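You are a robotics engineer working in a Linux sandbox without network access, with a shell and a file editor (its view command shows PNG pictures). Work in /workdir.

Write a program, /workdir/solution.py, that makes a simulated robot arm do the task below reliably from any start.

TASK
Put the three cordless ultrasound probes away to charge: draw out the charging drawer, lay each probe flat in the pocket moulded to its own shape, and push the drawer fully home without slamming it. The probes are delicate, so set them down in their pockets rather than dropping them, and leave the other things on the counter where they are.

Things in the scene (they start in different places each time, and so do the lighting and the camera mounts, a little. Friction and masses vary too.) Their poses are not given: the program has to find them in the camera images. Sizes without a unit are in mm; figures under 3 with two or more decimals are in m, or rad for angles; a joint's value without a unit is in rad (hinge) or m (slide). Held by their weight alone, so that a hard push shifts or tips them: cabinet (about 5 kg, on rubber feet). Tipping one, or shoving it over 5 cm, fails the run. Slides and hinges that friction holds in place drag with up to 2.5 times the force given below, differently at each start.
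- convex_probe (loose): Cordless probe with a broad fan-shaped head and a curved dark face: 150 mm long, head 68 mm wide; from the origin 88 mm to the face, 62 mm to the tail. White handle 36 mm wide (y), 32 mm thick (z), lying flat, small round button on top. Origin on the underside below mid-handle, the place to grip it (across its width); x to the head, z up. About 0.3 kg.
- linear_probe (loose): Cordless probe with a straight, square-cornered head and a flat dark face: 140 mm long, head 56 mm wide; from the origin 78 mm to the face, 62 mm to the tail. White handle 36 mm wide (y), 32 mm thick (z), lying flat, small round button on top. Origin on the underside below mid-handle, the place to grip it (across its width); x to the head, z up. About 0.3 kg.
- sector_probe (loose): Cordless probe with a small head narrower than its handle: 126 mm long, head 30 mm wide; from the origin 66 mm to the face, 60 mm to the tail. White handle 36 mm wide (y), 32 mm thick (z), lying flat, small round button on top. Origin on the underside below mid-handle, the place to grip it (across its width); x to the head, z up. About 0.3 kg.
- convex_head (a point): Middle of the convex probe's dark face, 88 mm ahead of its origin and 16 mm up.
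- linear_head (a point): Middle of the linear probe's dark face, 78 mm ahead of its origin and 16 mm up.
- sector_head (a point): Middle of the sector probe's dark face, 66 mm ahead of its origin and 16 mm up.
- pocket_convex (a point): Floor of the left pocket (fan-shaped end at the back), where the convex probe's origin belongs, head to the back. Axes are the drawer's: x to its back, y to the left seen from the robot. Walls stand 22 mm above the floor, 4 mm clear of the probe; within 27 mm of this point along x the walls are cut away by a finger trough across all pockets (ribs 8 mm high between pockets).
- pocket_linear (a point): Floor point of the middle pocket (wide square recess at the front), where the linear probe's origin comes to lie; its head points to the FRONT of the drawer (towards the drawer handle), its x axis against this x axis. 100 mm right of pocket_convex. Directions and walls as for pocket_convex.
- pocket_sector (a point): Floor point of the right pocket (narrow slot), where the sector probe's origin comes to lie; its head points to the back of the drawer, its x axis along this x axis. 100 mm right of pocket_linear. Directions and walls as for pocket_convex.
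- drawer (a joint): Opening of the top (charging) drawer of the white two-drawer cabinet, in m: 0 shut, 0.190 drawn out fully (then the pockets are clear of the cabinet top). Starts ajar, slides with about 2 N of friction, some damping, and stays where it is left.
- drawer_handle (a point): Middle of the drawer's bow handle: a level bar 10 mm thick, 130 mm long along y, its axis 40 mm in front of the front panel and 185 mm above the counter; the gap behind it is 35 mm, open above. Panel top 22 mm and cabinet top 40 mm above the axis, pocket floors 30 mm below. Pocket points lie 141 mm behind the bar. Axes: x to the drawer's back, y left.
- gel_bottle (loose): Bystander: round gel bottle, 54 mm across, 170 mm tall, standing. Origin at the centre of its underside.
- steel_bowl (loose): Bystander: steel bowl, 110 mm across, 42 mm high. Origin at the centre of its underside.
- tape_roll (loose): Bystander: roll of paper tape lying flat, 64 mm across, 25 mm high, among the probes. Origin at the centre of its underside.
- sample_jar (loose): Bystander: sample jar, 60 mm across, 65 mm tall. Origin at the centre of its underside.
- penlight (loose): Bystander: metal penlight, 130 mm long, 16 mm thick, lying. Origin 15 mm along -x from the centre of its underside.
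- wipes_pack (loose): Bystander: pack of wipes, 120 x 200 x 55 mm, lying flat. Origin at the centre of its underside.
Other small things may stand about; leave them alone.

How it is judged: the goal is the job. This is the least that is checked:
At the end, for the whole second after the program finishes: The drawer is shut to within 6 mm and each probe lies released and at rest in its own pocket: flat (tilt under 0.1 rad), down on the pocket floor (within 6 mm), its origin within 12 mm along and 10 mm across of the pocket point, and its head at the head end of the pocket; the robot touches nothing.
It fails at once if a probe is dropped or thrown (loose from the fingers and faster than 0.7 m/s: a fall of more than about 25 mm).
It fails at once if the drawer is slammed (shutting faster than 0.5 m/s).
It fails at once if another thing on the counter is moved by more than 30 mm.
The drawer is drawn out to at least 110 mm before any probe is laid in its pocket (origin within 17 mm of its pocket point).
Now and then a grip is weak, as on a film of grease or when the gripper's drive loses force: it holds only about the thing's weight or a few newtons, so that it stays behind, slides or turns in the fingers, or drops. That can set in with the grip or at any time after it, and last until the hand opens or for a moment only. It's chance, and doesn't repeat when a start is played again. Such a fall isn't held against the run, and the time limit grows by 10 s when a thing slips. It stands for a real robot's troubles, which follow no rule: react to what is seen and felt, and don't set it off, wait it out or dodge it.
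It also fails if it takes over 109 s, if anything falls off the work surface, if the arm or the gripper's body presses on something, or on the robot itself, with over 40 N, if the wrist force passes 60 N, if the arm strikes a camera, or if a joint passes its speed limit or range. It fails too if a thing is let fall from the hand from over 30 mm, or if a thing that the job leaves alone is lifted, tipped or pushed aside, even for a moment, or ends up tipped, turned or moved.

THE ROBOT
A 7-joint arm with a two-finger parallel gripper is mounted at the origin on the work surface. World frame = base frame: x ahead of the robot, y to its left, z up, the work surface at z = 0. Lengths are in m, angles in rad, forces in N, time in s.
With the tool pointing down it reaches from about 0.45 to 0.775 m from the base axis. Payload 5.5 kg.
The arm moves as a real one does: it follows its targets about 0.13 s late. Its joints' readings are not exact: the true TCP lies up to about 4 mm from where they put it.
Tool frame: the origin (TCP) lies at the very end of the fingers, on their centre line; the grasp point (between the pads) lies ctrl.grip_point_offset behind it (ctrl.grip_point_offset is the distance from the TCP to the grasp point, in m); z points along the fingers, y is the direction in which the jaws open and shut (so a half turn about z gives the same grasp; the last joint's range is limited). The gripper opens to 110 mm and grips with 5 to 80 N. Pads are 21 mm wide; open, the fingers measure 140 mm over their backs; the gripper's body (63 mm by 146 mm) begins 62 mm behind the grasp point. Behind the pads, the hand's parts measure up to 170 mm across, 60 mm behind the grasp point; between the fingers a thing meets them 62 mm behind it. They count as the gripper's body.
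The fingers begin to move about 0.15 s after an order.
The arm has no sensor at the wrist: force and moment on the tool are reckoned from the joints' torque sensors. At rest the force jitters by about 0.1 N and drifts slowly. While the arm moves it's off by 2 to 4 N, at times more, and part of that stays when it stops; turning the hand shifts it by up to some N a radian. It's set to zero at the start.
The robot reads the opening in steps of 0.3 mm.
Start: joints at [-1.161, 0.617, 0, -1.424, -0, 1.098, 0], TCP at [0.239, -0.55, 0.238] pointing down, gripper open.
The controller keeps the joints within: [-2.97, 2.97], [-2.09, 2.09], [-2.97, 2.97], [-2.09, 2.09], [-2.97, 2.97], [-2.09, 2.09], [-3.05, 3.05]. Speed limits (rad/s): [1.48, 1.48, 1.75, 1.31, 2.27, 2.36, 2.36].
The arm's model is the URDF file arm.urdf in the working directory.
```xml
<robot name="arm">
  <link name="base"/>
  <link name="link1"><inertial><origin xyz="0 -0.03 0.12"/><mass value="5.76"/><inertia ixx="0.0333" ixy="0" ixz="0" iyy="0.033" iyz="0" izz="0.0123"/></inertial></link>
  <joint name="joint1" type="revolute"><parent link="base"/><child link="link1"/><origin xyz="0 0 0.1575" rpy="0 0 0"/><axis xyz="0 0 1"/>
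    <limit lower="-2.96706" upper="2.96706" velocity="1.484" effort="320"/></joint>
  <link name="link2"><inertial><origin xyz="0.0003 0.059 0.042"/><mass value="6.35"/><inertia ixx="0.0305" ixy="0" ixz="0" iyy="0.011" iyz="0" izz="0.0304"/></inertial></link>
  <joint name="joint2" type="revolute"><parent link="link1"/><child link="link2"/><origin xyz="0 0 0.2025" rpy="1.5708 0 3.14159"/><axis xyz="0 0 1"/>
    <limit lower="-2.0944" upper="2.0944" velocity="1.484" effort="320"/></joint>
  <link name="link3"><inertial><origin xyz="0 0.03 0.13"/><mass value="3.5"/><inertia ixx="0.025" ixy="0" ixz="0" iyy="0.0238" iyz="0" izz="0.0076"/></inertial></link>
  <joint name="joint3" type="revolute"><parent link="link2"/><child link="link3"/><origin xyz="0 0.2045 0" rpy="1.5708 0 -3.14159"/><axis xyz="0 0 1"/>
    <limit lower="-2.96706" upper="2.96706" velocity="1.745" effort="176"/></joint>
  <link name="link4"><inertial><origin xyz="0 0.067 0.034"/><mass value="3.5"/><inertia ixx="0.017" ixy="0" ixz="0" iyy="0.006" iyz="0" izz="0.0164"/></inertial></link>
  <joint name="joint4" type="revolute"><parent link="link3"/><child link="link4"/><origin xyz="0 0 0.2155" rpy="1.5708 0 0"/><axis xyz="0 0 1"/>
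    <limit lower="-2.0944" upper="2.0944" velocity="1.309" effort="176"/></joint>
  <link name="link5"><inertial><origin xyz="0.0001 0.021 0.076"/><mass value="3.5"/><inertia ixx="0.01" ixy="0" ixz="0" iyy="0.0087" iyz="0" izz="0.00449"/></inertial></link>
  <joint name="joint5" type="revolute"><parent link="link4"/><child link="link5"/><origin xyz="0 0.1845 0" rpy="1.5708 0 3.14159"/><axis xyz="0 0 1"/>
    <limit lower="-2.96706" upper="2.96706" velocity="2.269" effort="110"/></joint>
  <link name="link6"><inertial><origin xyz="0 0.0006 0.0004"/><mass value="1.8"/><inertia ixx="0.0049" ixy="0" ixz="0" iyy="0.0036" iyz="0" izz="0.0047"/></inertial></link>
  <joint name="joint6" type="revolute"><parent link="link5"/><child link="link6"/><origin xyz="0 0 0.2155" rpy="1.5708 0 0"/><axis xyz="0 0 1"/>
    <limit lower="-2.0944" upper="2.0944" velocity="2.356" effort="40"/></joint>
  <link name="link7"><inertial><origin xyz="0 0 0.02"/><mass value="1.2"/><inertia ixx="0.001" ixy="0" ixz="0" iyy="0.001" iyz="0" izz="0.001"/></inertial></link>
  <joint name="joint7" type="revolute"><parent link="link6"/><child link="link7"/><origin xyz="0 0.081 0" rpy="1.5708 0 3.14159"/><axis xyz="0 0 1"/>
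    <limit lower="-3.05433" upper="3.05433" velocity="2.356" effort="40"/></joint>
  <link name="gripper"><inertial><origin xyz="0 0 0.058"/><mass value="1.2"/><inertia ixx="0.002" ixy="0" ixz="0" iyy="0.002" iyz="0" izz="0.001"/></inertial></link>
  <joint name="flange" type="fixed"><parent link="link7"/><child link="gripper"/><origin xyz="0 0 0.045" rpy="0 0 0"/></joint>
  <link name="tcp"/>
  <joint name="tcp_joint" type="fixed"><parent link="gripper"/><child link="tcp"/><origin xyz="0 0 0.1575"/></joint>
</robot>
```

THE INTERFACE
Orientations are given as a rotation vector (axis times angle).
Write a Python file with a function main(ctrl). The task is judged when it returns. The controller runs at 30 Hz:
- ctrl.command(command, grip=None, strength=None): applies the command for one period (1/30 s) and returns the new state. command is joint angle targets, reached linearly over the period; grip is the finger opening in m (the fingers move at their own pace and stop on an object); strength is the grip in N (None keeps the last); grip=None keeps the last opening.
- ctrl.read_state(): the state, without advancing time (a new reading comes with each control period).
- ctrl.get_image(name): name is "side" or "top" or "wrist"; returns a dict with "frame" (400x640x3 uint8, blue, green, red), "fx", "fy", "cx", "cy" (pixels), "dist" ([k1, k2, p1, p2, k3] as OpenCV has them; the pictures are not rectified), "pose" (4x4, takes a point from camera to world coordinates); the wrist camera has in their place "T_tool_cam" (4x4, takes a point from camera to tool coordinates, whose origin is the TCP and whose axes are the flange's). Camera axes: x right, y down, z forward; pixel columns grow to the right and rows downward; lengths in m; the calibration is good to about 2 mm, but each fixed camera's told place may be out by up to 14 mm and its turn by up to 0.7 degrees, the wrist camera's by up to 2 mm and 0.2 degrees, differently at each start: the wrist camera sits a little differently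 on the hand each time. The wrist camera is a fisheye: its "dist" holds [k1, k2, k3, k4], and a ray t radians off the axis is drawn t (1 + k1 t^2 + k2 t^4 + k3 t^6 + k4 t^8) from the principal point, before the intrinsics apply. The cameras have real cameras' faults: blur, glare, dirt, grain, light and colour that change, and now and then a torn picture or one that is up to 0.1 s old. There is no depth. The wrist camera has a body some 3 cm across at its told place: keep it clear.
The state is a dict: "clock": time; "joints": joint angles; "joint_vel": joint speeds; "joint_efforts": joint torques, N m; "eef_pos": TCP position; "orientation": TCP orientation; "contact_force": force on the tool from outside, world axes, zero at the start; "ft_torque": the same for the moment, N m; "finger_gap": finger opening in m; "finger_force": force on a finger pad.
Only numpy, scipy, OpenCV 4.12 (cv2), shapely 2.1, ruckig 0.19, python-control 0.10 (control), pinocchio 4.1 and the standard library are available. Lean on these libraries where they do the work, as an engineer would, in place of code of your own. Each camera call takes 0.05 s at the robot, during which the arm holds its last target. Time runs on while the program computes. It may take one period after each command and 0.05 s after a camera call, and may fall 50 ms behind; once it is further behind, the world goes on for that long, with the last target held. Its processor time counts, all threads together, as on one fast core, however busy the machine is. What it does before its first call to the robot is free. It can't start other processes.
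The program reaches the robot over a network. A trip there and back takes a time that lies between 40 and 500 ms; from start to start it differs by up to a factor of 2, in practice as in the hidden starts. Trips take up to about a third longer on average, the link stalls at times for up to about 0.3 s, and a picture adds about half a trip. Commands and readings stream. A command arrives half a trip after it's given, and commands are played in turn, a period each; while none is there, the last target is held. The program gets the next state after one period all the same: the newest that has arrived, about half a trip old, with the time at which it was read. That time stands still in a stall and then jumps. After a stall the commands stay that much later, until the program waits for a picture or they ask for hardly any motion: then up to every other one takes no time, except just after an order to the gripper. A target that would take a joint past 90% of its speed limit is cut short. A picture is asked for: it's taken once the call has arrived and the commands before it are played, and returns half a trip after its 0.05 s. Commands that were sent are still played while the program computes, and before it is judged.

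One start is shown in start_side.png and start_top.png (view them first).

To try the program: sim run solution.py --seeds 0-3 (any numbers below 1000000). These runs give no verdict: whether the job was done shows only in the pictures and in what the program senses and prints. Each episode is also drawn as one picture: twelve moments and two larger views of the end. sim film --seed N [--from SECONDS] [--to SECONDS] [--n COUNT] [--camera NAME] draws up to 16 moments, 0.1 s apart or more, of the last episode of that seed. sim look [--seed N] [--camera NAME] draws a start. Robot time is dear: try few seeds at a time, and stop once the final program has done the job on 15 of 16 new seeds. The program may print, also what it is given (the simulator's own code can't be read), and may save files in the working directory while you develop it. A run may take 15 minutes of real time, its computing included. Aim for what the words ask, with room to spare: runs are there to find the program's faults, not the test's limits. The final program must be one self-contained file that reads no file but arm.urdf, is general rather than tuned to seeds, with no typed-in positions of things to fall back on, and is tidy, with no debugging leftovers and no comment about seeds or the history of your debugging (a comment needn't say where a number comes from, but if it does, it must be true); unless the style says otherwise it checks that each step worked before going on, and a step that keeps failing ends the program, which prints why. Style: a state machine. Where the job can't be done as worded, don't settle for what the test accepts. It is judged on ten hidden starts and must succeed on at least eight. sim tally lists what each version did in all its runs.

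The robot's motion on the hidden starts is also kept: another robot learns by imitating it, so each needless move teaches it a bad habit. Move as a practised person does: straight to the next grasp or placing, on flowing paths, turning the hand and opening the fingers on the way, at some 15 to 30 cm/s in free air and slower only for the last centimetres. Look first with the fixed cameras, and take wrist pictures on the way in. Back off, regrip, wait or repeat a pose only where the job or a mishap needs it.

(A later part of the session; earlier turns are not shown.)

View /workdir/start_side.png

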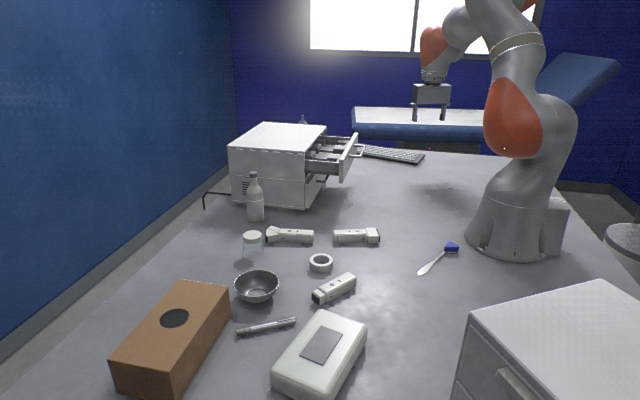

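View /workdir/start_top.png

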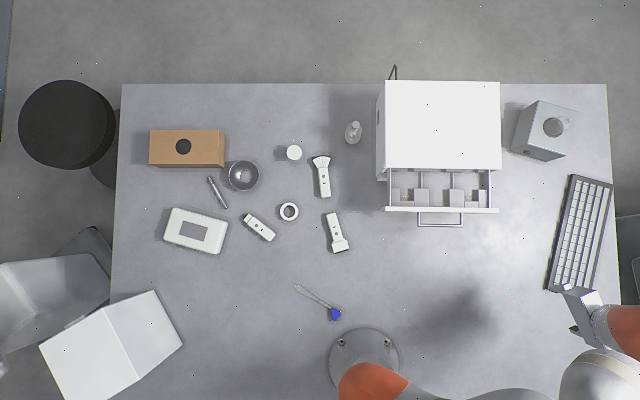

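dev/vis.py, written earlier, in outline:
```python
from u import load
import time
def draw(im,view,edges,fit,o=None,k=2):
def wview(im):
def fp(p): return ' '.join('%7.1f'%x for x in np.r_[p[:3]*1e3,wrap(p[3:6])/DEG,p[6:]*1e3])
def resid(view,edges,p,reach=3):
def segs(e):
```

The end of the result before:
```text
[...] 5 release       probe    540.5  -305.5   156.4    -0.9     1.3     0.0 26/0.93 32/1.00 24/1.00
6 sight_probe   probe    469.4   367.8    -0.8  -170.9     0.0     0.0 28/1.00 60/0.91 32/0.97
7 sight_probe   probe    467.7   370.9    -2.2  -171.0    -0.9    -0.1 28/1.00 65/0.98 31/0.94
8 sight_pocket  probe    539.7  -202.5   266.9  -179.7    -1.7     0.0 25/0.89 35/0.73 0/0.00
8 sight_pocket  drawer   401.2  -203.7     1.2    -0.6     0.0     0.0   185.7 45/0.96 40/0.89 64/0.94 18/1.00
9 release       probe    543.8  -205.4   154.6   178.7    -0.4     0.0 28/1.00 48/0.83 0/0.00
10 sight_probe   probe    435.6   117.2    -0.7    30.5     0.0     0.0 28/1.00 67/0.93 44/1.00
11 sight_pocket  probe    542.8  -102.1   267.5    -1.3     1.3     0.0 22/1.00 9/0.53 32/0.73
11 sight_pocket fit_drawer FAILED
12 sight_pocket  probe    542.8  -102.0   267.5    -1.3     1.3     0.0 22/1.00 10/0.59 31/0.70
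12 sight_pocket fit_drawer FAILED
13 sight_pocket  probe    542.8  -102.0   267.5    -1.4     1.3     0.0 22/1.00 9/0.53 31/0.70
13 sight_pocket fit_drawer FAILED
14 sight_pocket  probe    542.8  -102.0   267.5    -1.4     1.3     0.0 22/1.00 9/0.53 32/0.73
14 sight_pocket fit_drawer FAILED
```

View /tmp/a.png

```bash
cd /workdir/dev; cat > tr.py <<'E'
from vis import *
import sys
L=load('../data/r%s.pkl'%sys.argv[1])
for a,b in zip(sys.argv[3::2],sys.argv[4::2]):
    for c,s,k in [x for x in L['log'] if float(a)<=x[1]['clock']<=float(b)][::int(sys.argv[2])]: print('%.2f'%s['clock'],(c[:3]*1e3).round(1),(s['eef_pos']*1e3).round(1),s['contact_force'].round(1),s['ft_torque'].round(2),round(s['finger_gap']*1e3,1),round(s['finger_force'],1),[v for v in k.values() if v] or '')
    print()
E
python3 tr.py 1 2 13.8 15.3 20 21.3 27.9 29.5
```

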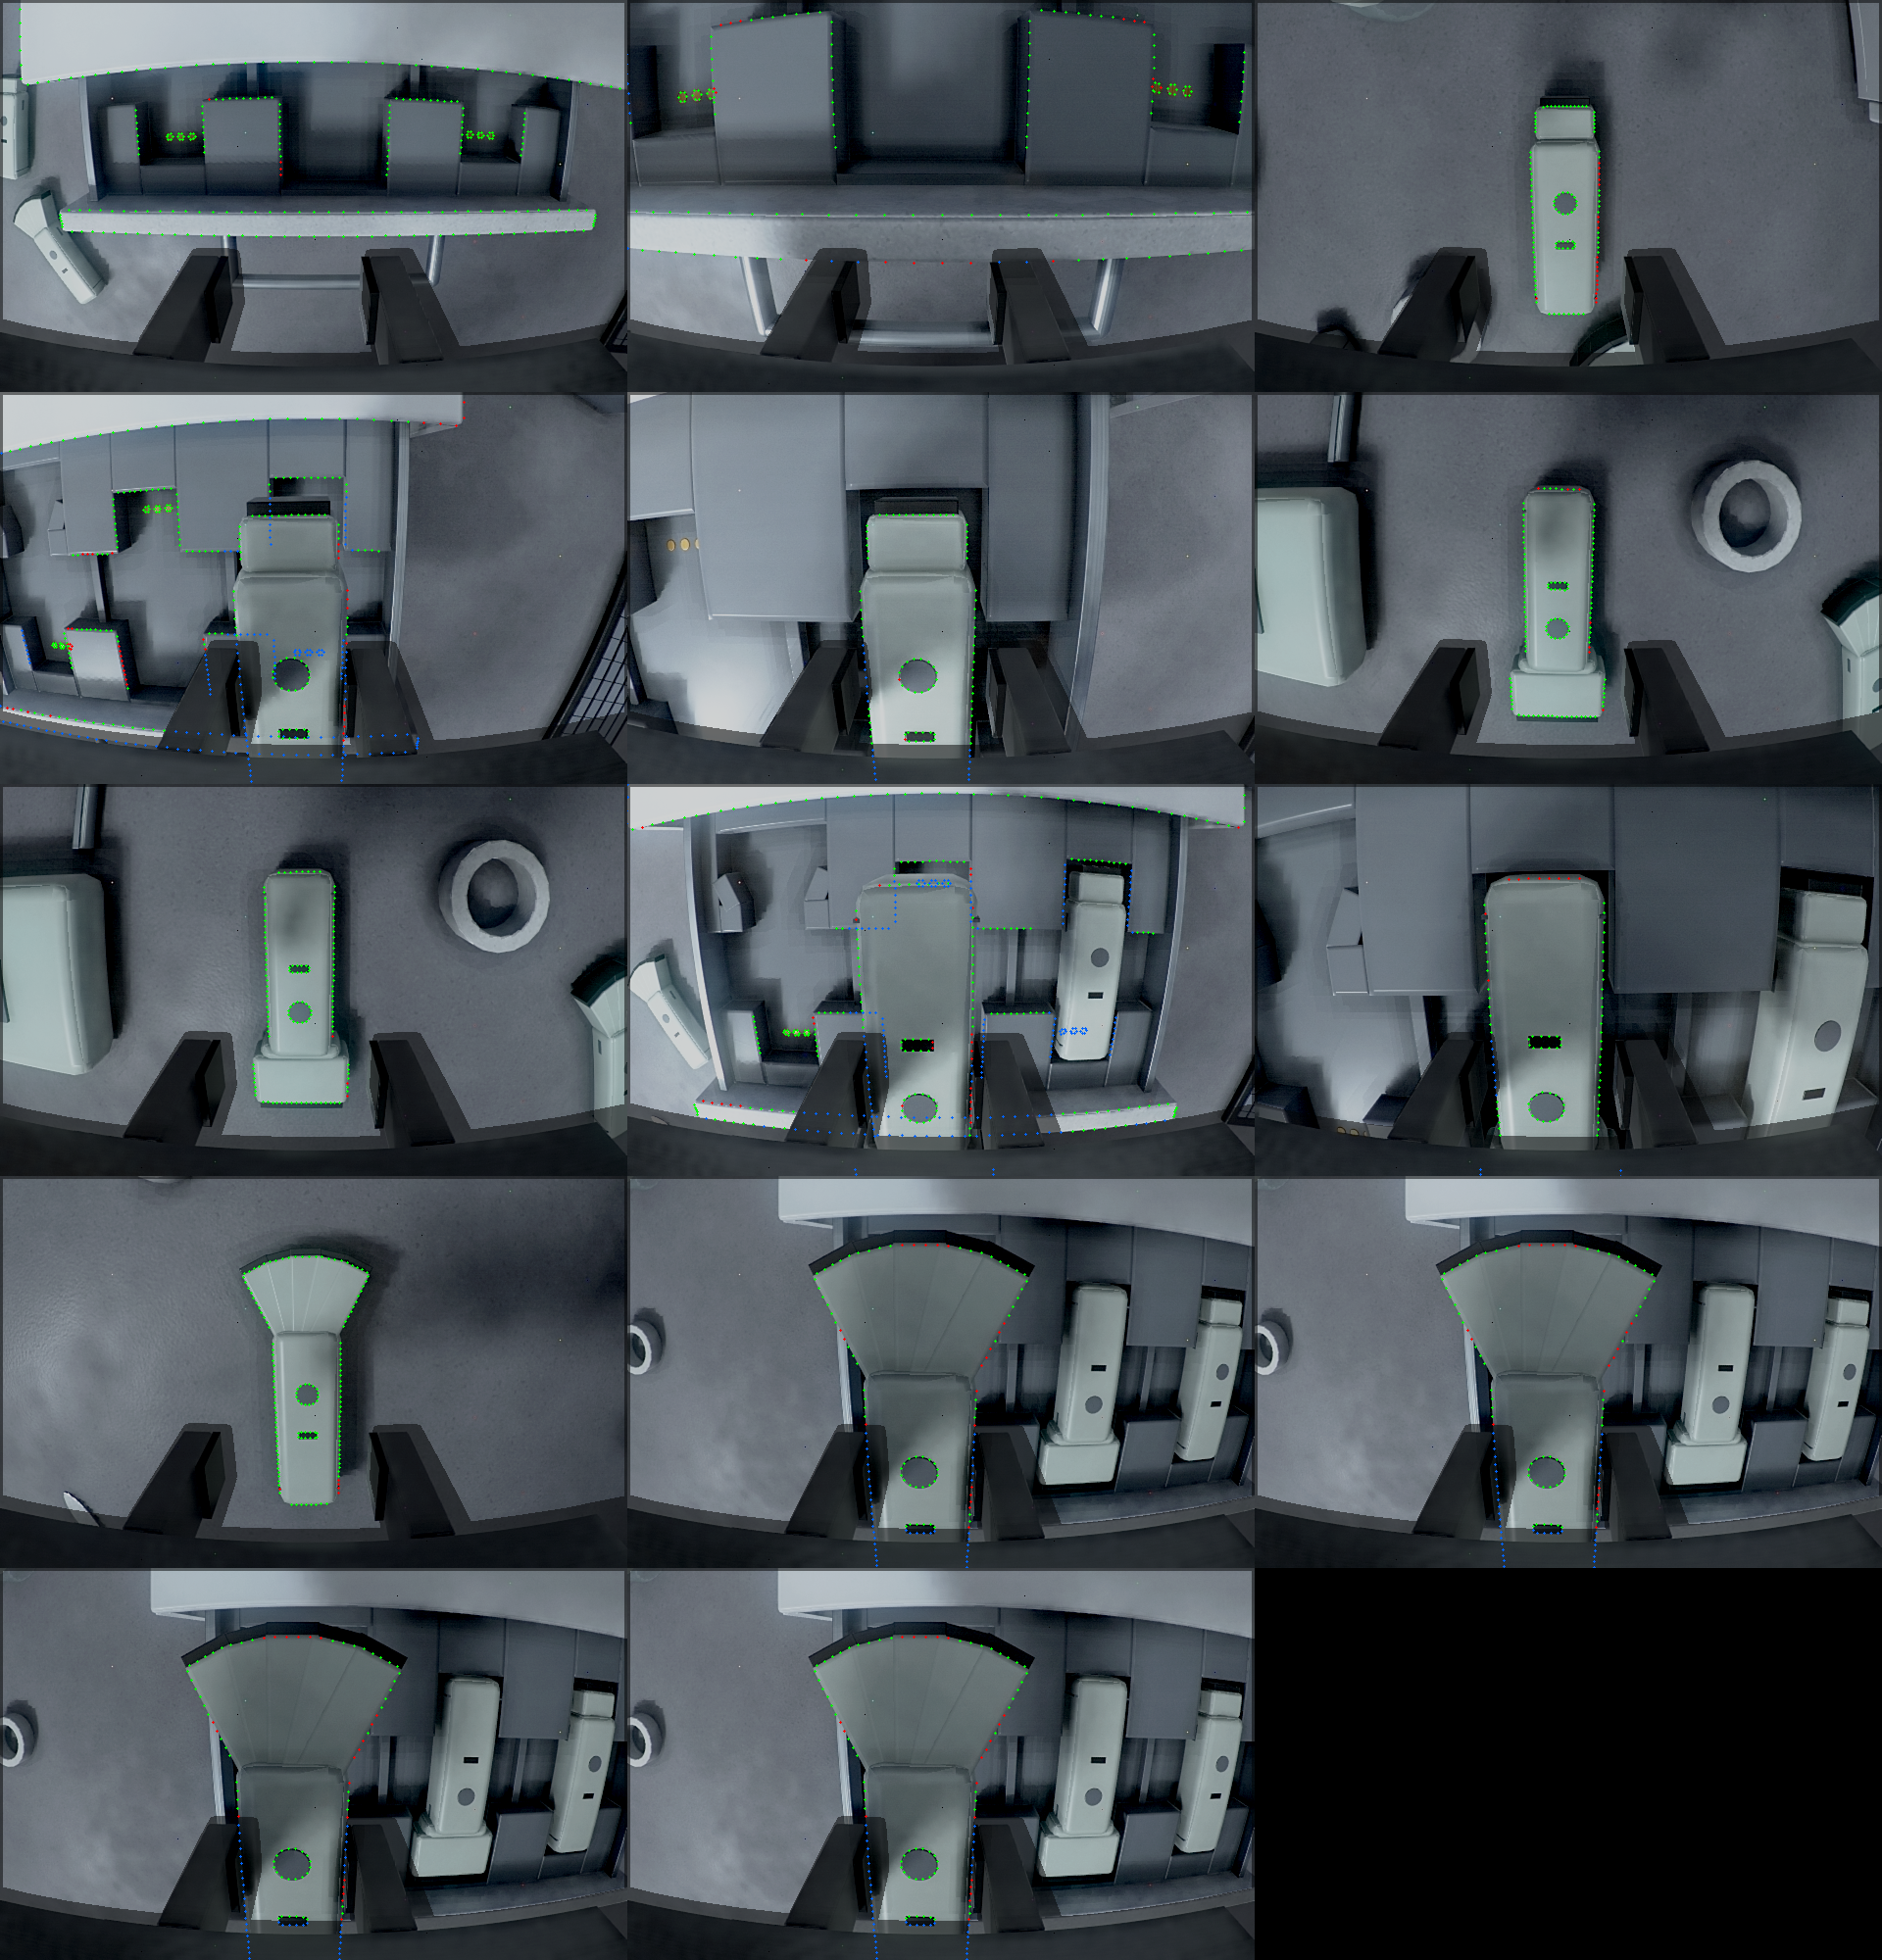

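```text
13.82 [ 543.1 -308.6  191.9] [ 543.2 -307.9  233.8] [ 3.4  5.7 -3. ] [ 0.13 -0.09 -0.55] 35.9 25.0 [0.028, 7.0]
13.88 [ 543.1 -308.6  186.2] [ 543.2 -308.3  222.6] [ 2.2  6.5 -3.6] [ 0.16 -0.06 -0.58] 35.9 25.0 
13.92 [ 543.1 -308.6  180.9] [ 543.1 -308.4  215. ] [ 1.5  6.2 -4.5] [ 0.13 -0.1  -0.54] 35.9 25.0 
14.00 [ 543.1 -308.6  175.8] [ 543.  -308.6  201.9] [ 2.3  5.8 -3.7] [ 0.16  0.01 -0.52] 35.9 7.0 
14.07 [ 543.1 -308.6  172.2] [ 543.  -308.6  193.1] [ 1.9  6.3 -2.7] [ 0.18  0.04 -0.54] 35.9 7.0 
14.11 [ 543.1 -308.6  170.2] [ 543.  -308.6  189.8] [ 2.3  5.6 -2.4] [ 0.17  0.02 -0.5 ] 35.9 7.0 
14.21 [ 543.1 -308.6  168.7] [ 543.  -308.6  181.2] [ 3.   6.3 -2.5] [ 0.18 -0.01 -0.58] 35.9 7.0 
14.28 [ 543.1 -308.6  167.8] [ 543.  -308.6  176.4] [ 2.   6.2 -2.6] [ 0.19  0.06 -0.54] 35.9 7.0 
14.34 [ 543.1 -308.6  167.4] [ 543.  -308.6  173. ] [ 1.5  5.6 -2.6] [ 0.16  0.04 -0.47] 35.9 7.0 
14.40 [ 543.1 -308.6  167.1] [ 543.  -308.6  170.9] [ 1.2  5.7 -2.6] [ 0.17  0.04 -0.48] 35.9 7.0 
14.47 [ 543.1 -308.6  166.7] [ 543.  -308.6  169. ] [ 1.8  5.5 -1.1] [ 0.07  0.01 -0.47] 35.9 7.0 
14.54 [ 543.1 -308.6  166.4] [ 543.1 -308.6  168.1] [1.5 6.9 4.8] [ 0.16  0.13 -0.5 ] 35.9 7.0 
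14.58 [ 543.1 -308.6  166.2] [ 543.1 -308.6  167.9] [-1.3  8.1 10. ] [ 0.46  0.51 -0.48] 35.9 7.0 
14.68 [ 543.1 -308.6  166.1] [ 543.2 -308.7  167.5] [-2.4  8.7 14.7] [ 0.64  0.69 -0.48] 35.9 7.0 
14.74 [ 543.1 -308.6  166.1] [ 543.2 -308.7  167.2] [-1.8  8.5 15. ] [ 0.62  0.6  -0.49] 35.9 7.0 
14.81 [ 543.1 -308.6  166.1] [ 543.3 -308.7  167. ] [-3.   8.9 17.9] [ 0.62  0.82 -0.48] 35.9 25.0 
14.88 [ 543.1 -308.6  166.1] [ 543.3 -308.7  166.9] [-2.6  9.6 20.8] [ 0.79  0.71 -0.48] 35.9 25.0 
14.95 [ 543.1 -308.6  166.1] [ 543.4 -308.7  166.9] [-2.7  9.8 21.9] [ 0.85  0.72 -0.49] 35.9 25.0 
14.98 [ 543.1 -308.6  166.1] [ 543.3 -308.7  166.6] [ 2.1  5.7 -0.2] [ 0.14 -0.03 -0.51] 40.7 0.0 
15.08 [ 543.1 -308.6  166.1] [ 543.1 -308.6  166.1] [ 1.6  5.6 -0. ] [ 0.16 -0.01 -0.5 ] 48.8 0.0 

20.00 [463.4 366.9  12.2] [463.4 366.8  27. ] [ 2.2  6.2 -1.1] [ 0.17 -0.06 -0.54] 55.9 0.0 
20.05 [463.4 366.9  12.2] [463.4 366.8  22.2] [ 1.4  5.7 -1.2] [ 0.16 -0.06 -0.49] 55.9 0.0 [0.028, 25.0]
20.13 [463.4 366.9  12.2] [463.4 366.8  16.4] [ 1.7  6.6 -1.3] [ 0.17 -0.07 -0.57] 55.9 0.0 
20.19 [463.4 366.9  12.2] [463.3 366.8  14.1] [ 1.7  6.4 -0.7] [ 0.17 -0.03 -0.55] 55.9 0.0 
20.27 [463.4 366.9  12.2] [463.4 366.8  12.8] [ 1.5  6.1 -0.6] [ 0.15 -0.07 -0.51] 55.9 0.0 
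20.32 [463.4 366.9  12.2] [463.4 366.8  12.5] [ 1.6  6.2 -0.5] [ 0.16 -0.08 -0.52] 54.2 0.0 
20.40 [463.4 366.9  12.2] [463.4 366.8  12.3] [-3.2 10.6  0.4] [ 2.32  0.72 -0.5 ] 36.3 7.7 
20.47 [463.4 366.9  12.6] [463.4 366.9  12.3] [1.2 5.7 1.8] [ 0.07 -0.   -0.54] 35.9 25.0 
20.53 [463.4 366.9  14.9] [463.4 366.9  12.3] [1.1 5.5 2.1] [ 0.04  0.02 -0.54] 35.9 25.0 
20.59 [463.4 366.9  20.8] [463.4 366.9  12.3] [1.1 5.5 2.2] [ 0.03  0.03 -0.54] 35.9 25.0 
20.67 [463.4 366.9  30.8] [463.4 366.8  12.4] [ 1.9  6.1 -1.8] [ 0.18 -0.11 -0.51] 35.9 9.4 
20.72 [463.4 366.8  44.8] [463.4 366.8  12.8] [ 1.6  6.4 -2. ] [ 0.24 -0.07 -0.51] 35.9 8.6 
20.81 [463.6 365.7  61.7] [463.3 366.8  16.4] [ 1.6  6.  -3.1] [ 0.26 -0.08 -0.48] 35.9 8.5 
20.84 [464.2 361.1  78.8] [463.3 366.8  19.1] [ 1.5  6.2 -4.1] [ 0.25 -0.14 -0.49] 35.9 8.5 
20.93 [465.3 351.9  93.9] [463.3 366.8  31.3] [ 1.7  7.2 -3.7] [ 0.29 -0.09 -0.55] 35.9 8.5 
21.00 [467.  338.9 105.9] [463.4 366.5  44.5] [ 2.6  7.3 -2.1] [ 0.21 -0.14 -0.57] 30.5 0.0 
21.06 [468.7 325.5 114.7] [463.6 365.2  58. ] [ 1.9  6.6 -0.6] [ 0.23 -0.07 -0.44] 28.8 0.0 
21.13 [469.6 317.8 119.4] [464.5 360.1  76.1] [ 1.6  8.1 -0.5] [ 0.28 -0.14 -0.5 ] 28.1 0.0 
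21.17 [469.8 316.4 120.3] [465.  356.3  83.7] [ 3.3  8.  -0.2] [ 0.26 -0.19 -0.52] 28.1 0.0 [0.056, 25.0]
21.27 [469.7 317.3 119.9] [467.2 339.9 102.9] [1.7 7.7 1.2] [ 0.18 -0.11 -0.68] 28.1 0.0 

27.92 [ 537.7 -208.3  189.3] [ 537.5 -207.9  229. ] [ 2.2  6.  -3.9] [ 0.15 -0.07 -0.55] 35.9 25.0 
27.98 [ 537.7 -208.3  184. ] [ 537.6 -208.1  218.1] [ 1.9  6.1 -3.4] [ 0.18  0.03 -0.54] 35.9 25.0 
28.04 [ 537.7 -208.3  178.7] [ 537.6 -208.2  206.9] [ 3.   5.4 -4.1] [ 0.16  0.01 -0.5 ] 35.9 7.0 
28.12 [ 537.7 -208.3  174.2] [ 537.6 -208.2  197.1] [ 2.8  5.6 -4.1] [ 0.16 -0.03 -0.51] 35.9 7.0 
28.17 [ 537.7 -208.3  171.7] [ 537.6 -208.2  191.8] [ 3.1  5.4 -4. ] [ 0.15 -0.05 -0.5 ] 35.9 7.0 
28.26 [ 537.7 -208.3  170. ] [ 537.7 -208.2  183.6] [ 3.1  5.4 -3.6] [ 0.14 -0.05 -0.51] 35.9 7.0 
28.32 [ 537.7 -208.3  168.8] [ 537.6 -208.2  179.1] [ 3.3  5.4 -4. ] [ 0.15 -0.05 -0.51] 35.9 7.0 
28.35 [ 537.7 -208.3  168.2] [ 537.6 -208.2  176.9] [ 3.4  5.  -3.7] [ 0.15 -0.02 -0.48] 35.9 7.0 
28.45 [ 537.7 -208.3  167.9] [ 537.6 -208.2  172.2] [ 2.8  4.3 -3.4] [ 0.12 -0.01 -0.41] 35.9 7.0 
28.52 [ 537.7 -208.3  167.6] [ 537.6 -208.2  170.3] [ 2.9  4.6 -3.2] [ 0.14 -0.   -0.44] 35.9 7.0 
28.58 [ 537.7 -208.3  167.2] [ 537.6 -208.2  169.1] [ 2.7  4.6 -3.4] [ 0.13 -0.   -0.44] 35.9 7.0 
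28.64 [ 537.7 -208.3  166.9] [ 537.6 -208.2  168.4] [ 2.7  4.7 -3.3] [ 0.14 -0.02 -0.44] 35.9 7.0 
28.72 [ 537.7 -208.3  166.6] [ 537.6 -208.2  167.9] [ 2.6  4.8 -3.4] [ 0.13 -0.04 -0.46] 35.9 7.0 
28.77 [ 537.7 -208.3  166.2] [ 537.6 -208.2  167.5] [ 2.5  4.8 -1. ] [ 0.14  0.07 -0.45] 35.9 7.0 
28.86 [ 537.7 -208.3  165.9] [ 537.7 -208.2  167.2] [3.1 5.6 1.3] [ 0.26 -0.03 -0.48] 35.9 7.0 
28.89 [ 537.7 -208.3  165.7] [ 537.8 -208.2  167.1] [3.8 5.8 1.6] [ 0.26 -0.14 -0.49] 35.9 7.0 
28.98 [ 537.7 -208.3  165.6] [ 537.9 -208.2  166.7] [4.4 5.5 1.8] [ 0.19 -0.25 -0.48] 35.9 7.0 
29.06 [ 537.7 -208.3  165.6] [ 537.9 -208.3  166.3] [4.5 5.4 1.7] [ 0.13 -0.25 -0.49] 35.9 7.0 
29.11 [ 537.7 -208.3  165.6] [ 537.9 -208.3  166.1] [4.7 5.6 1.6] [ 0.12 -0.28 -0.51] 35.9 7.0 
29.18 [ 537.7 -208.3  165.6] [ 537.9 -208.3  165.9] [3.5 6.3 7.1] [ 0.2   0.11 -0.54] 35.9 25.0 
29.24 [ 537.7 -208.3  165.6] [ 537.9 -208.3  165.9] [3.1 6.5 8.2] [ 0.21  0.22 -0.54] 35.9 25.0 
29.32 [ 537.7 -208.3  165.6] [ 537.8 -208.3  165.7] [ 2.8  5.5 -0.6] [ 0.15 -0.05 -0.51] 44.4 0.0
```

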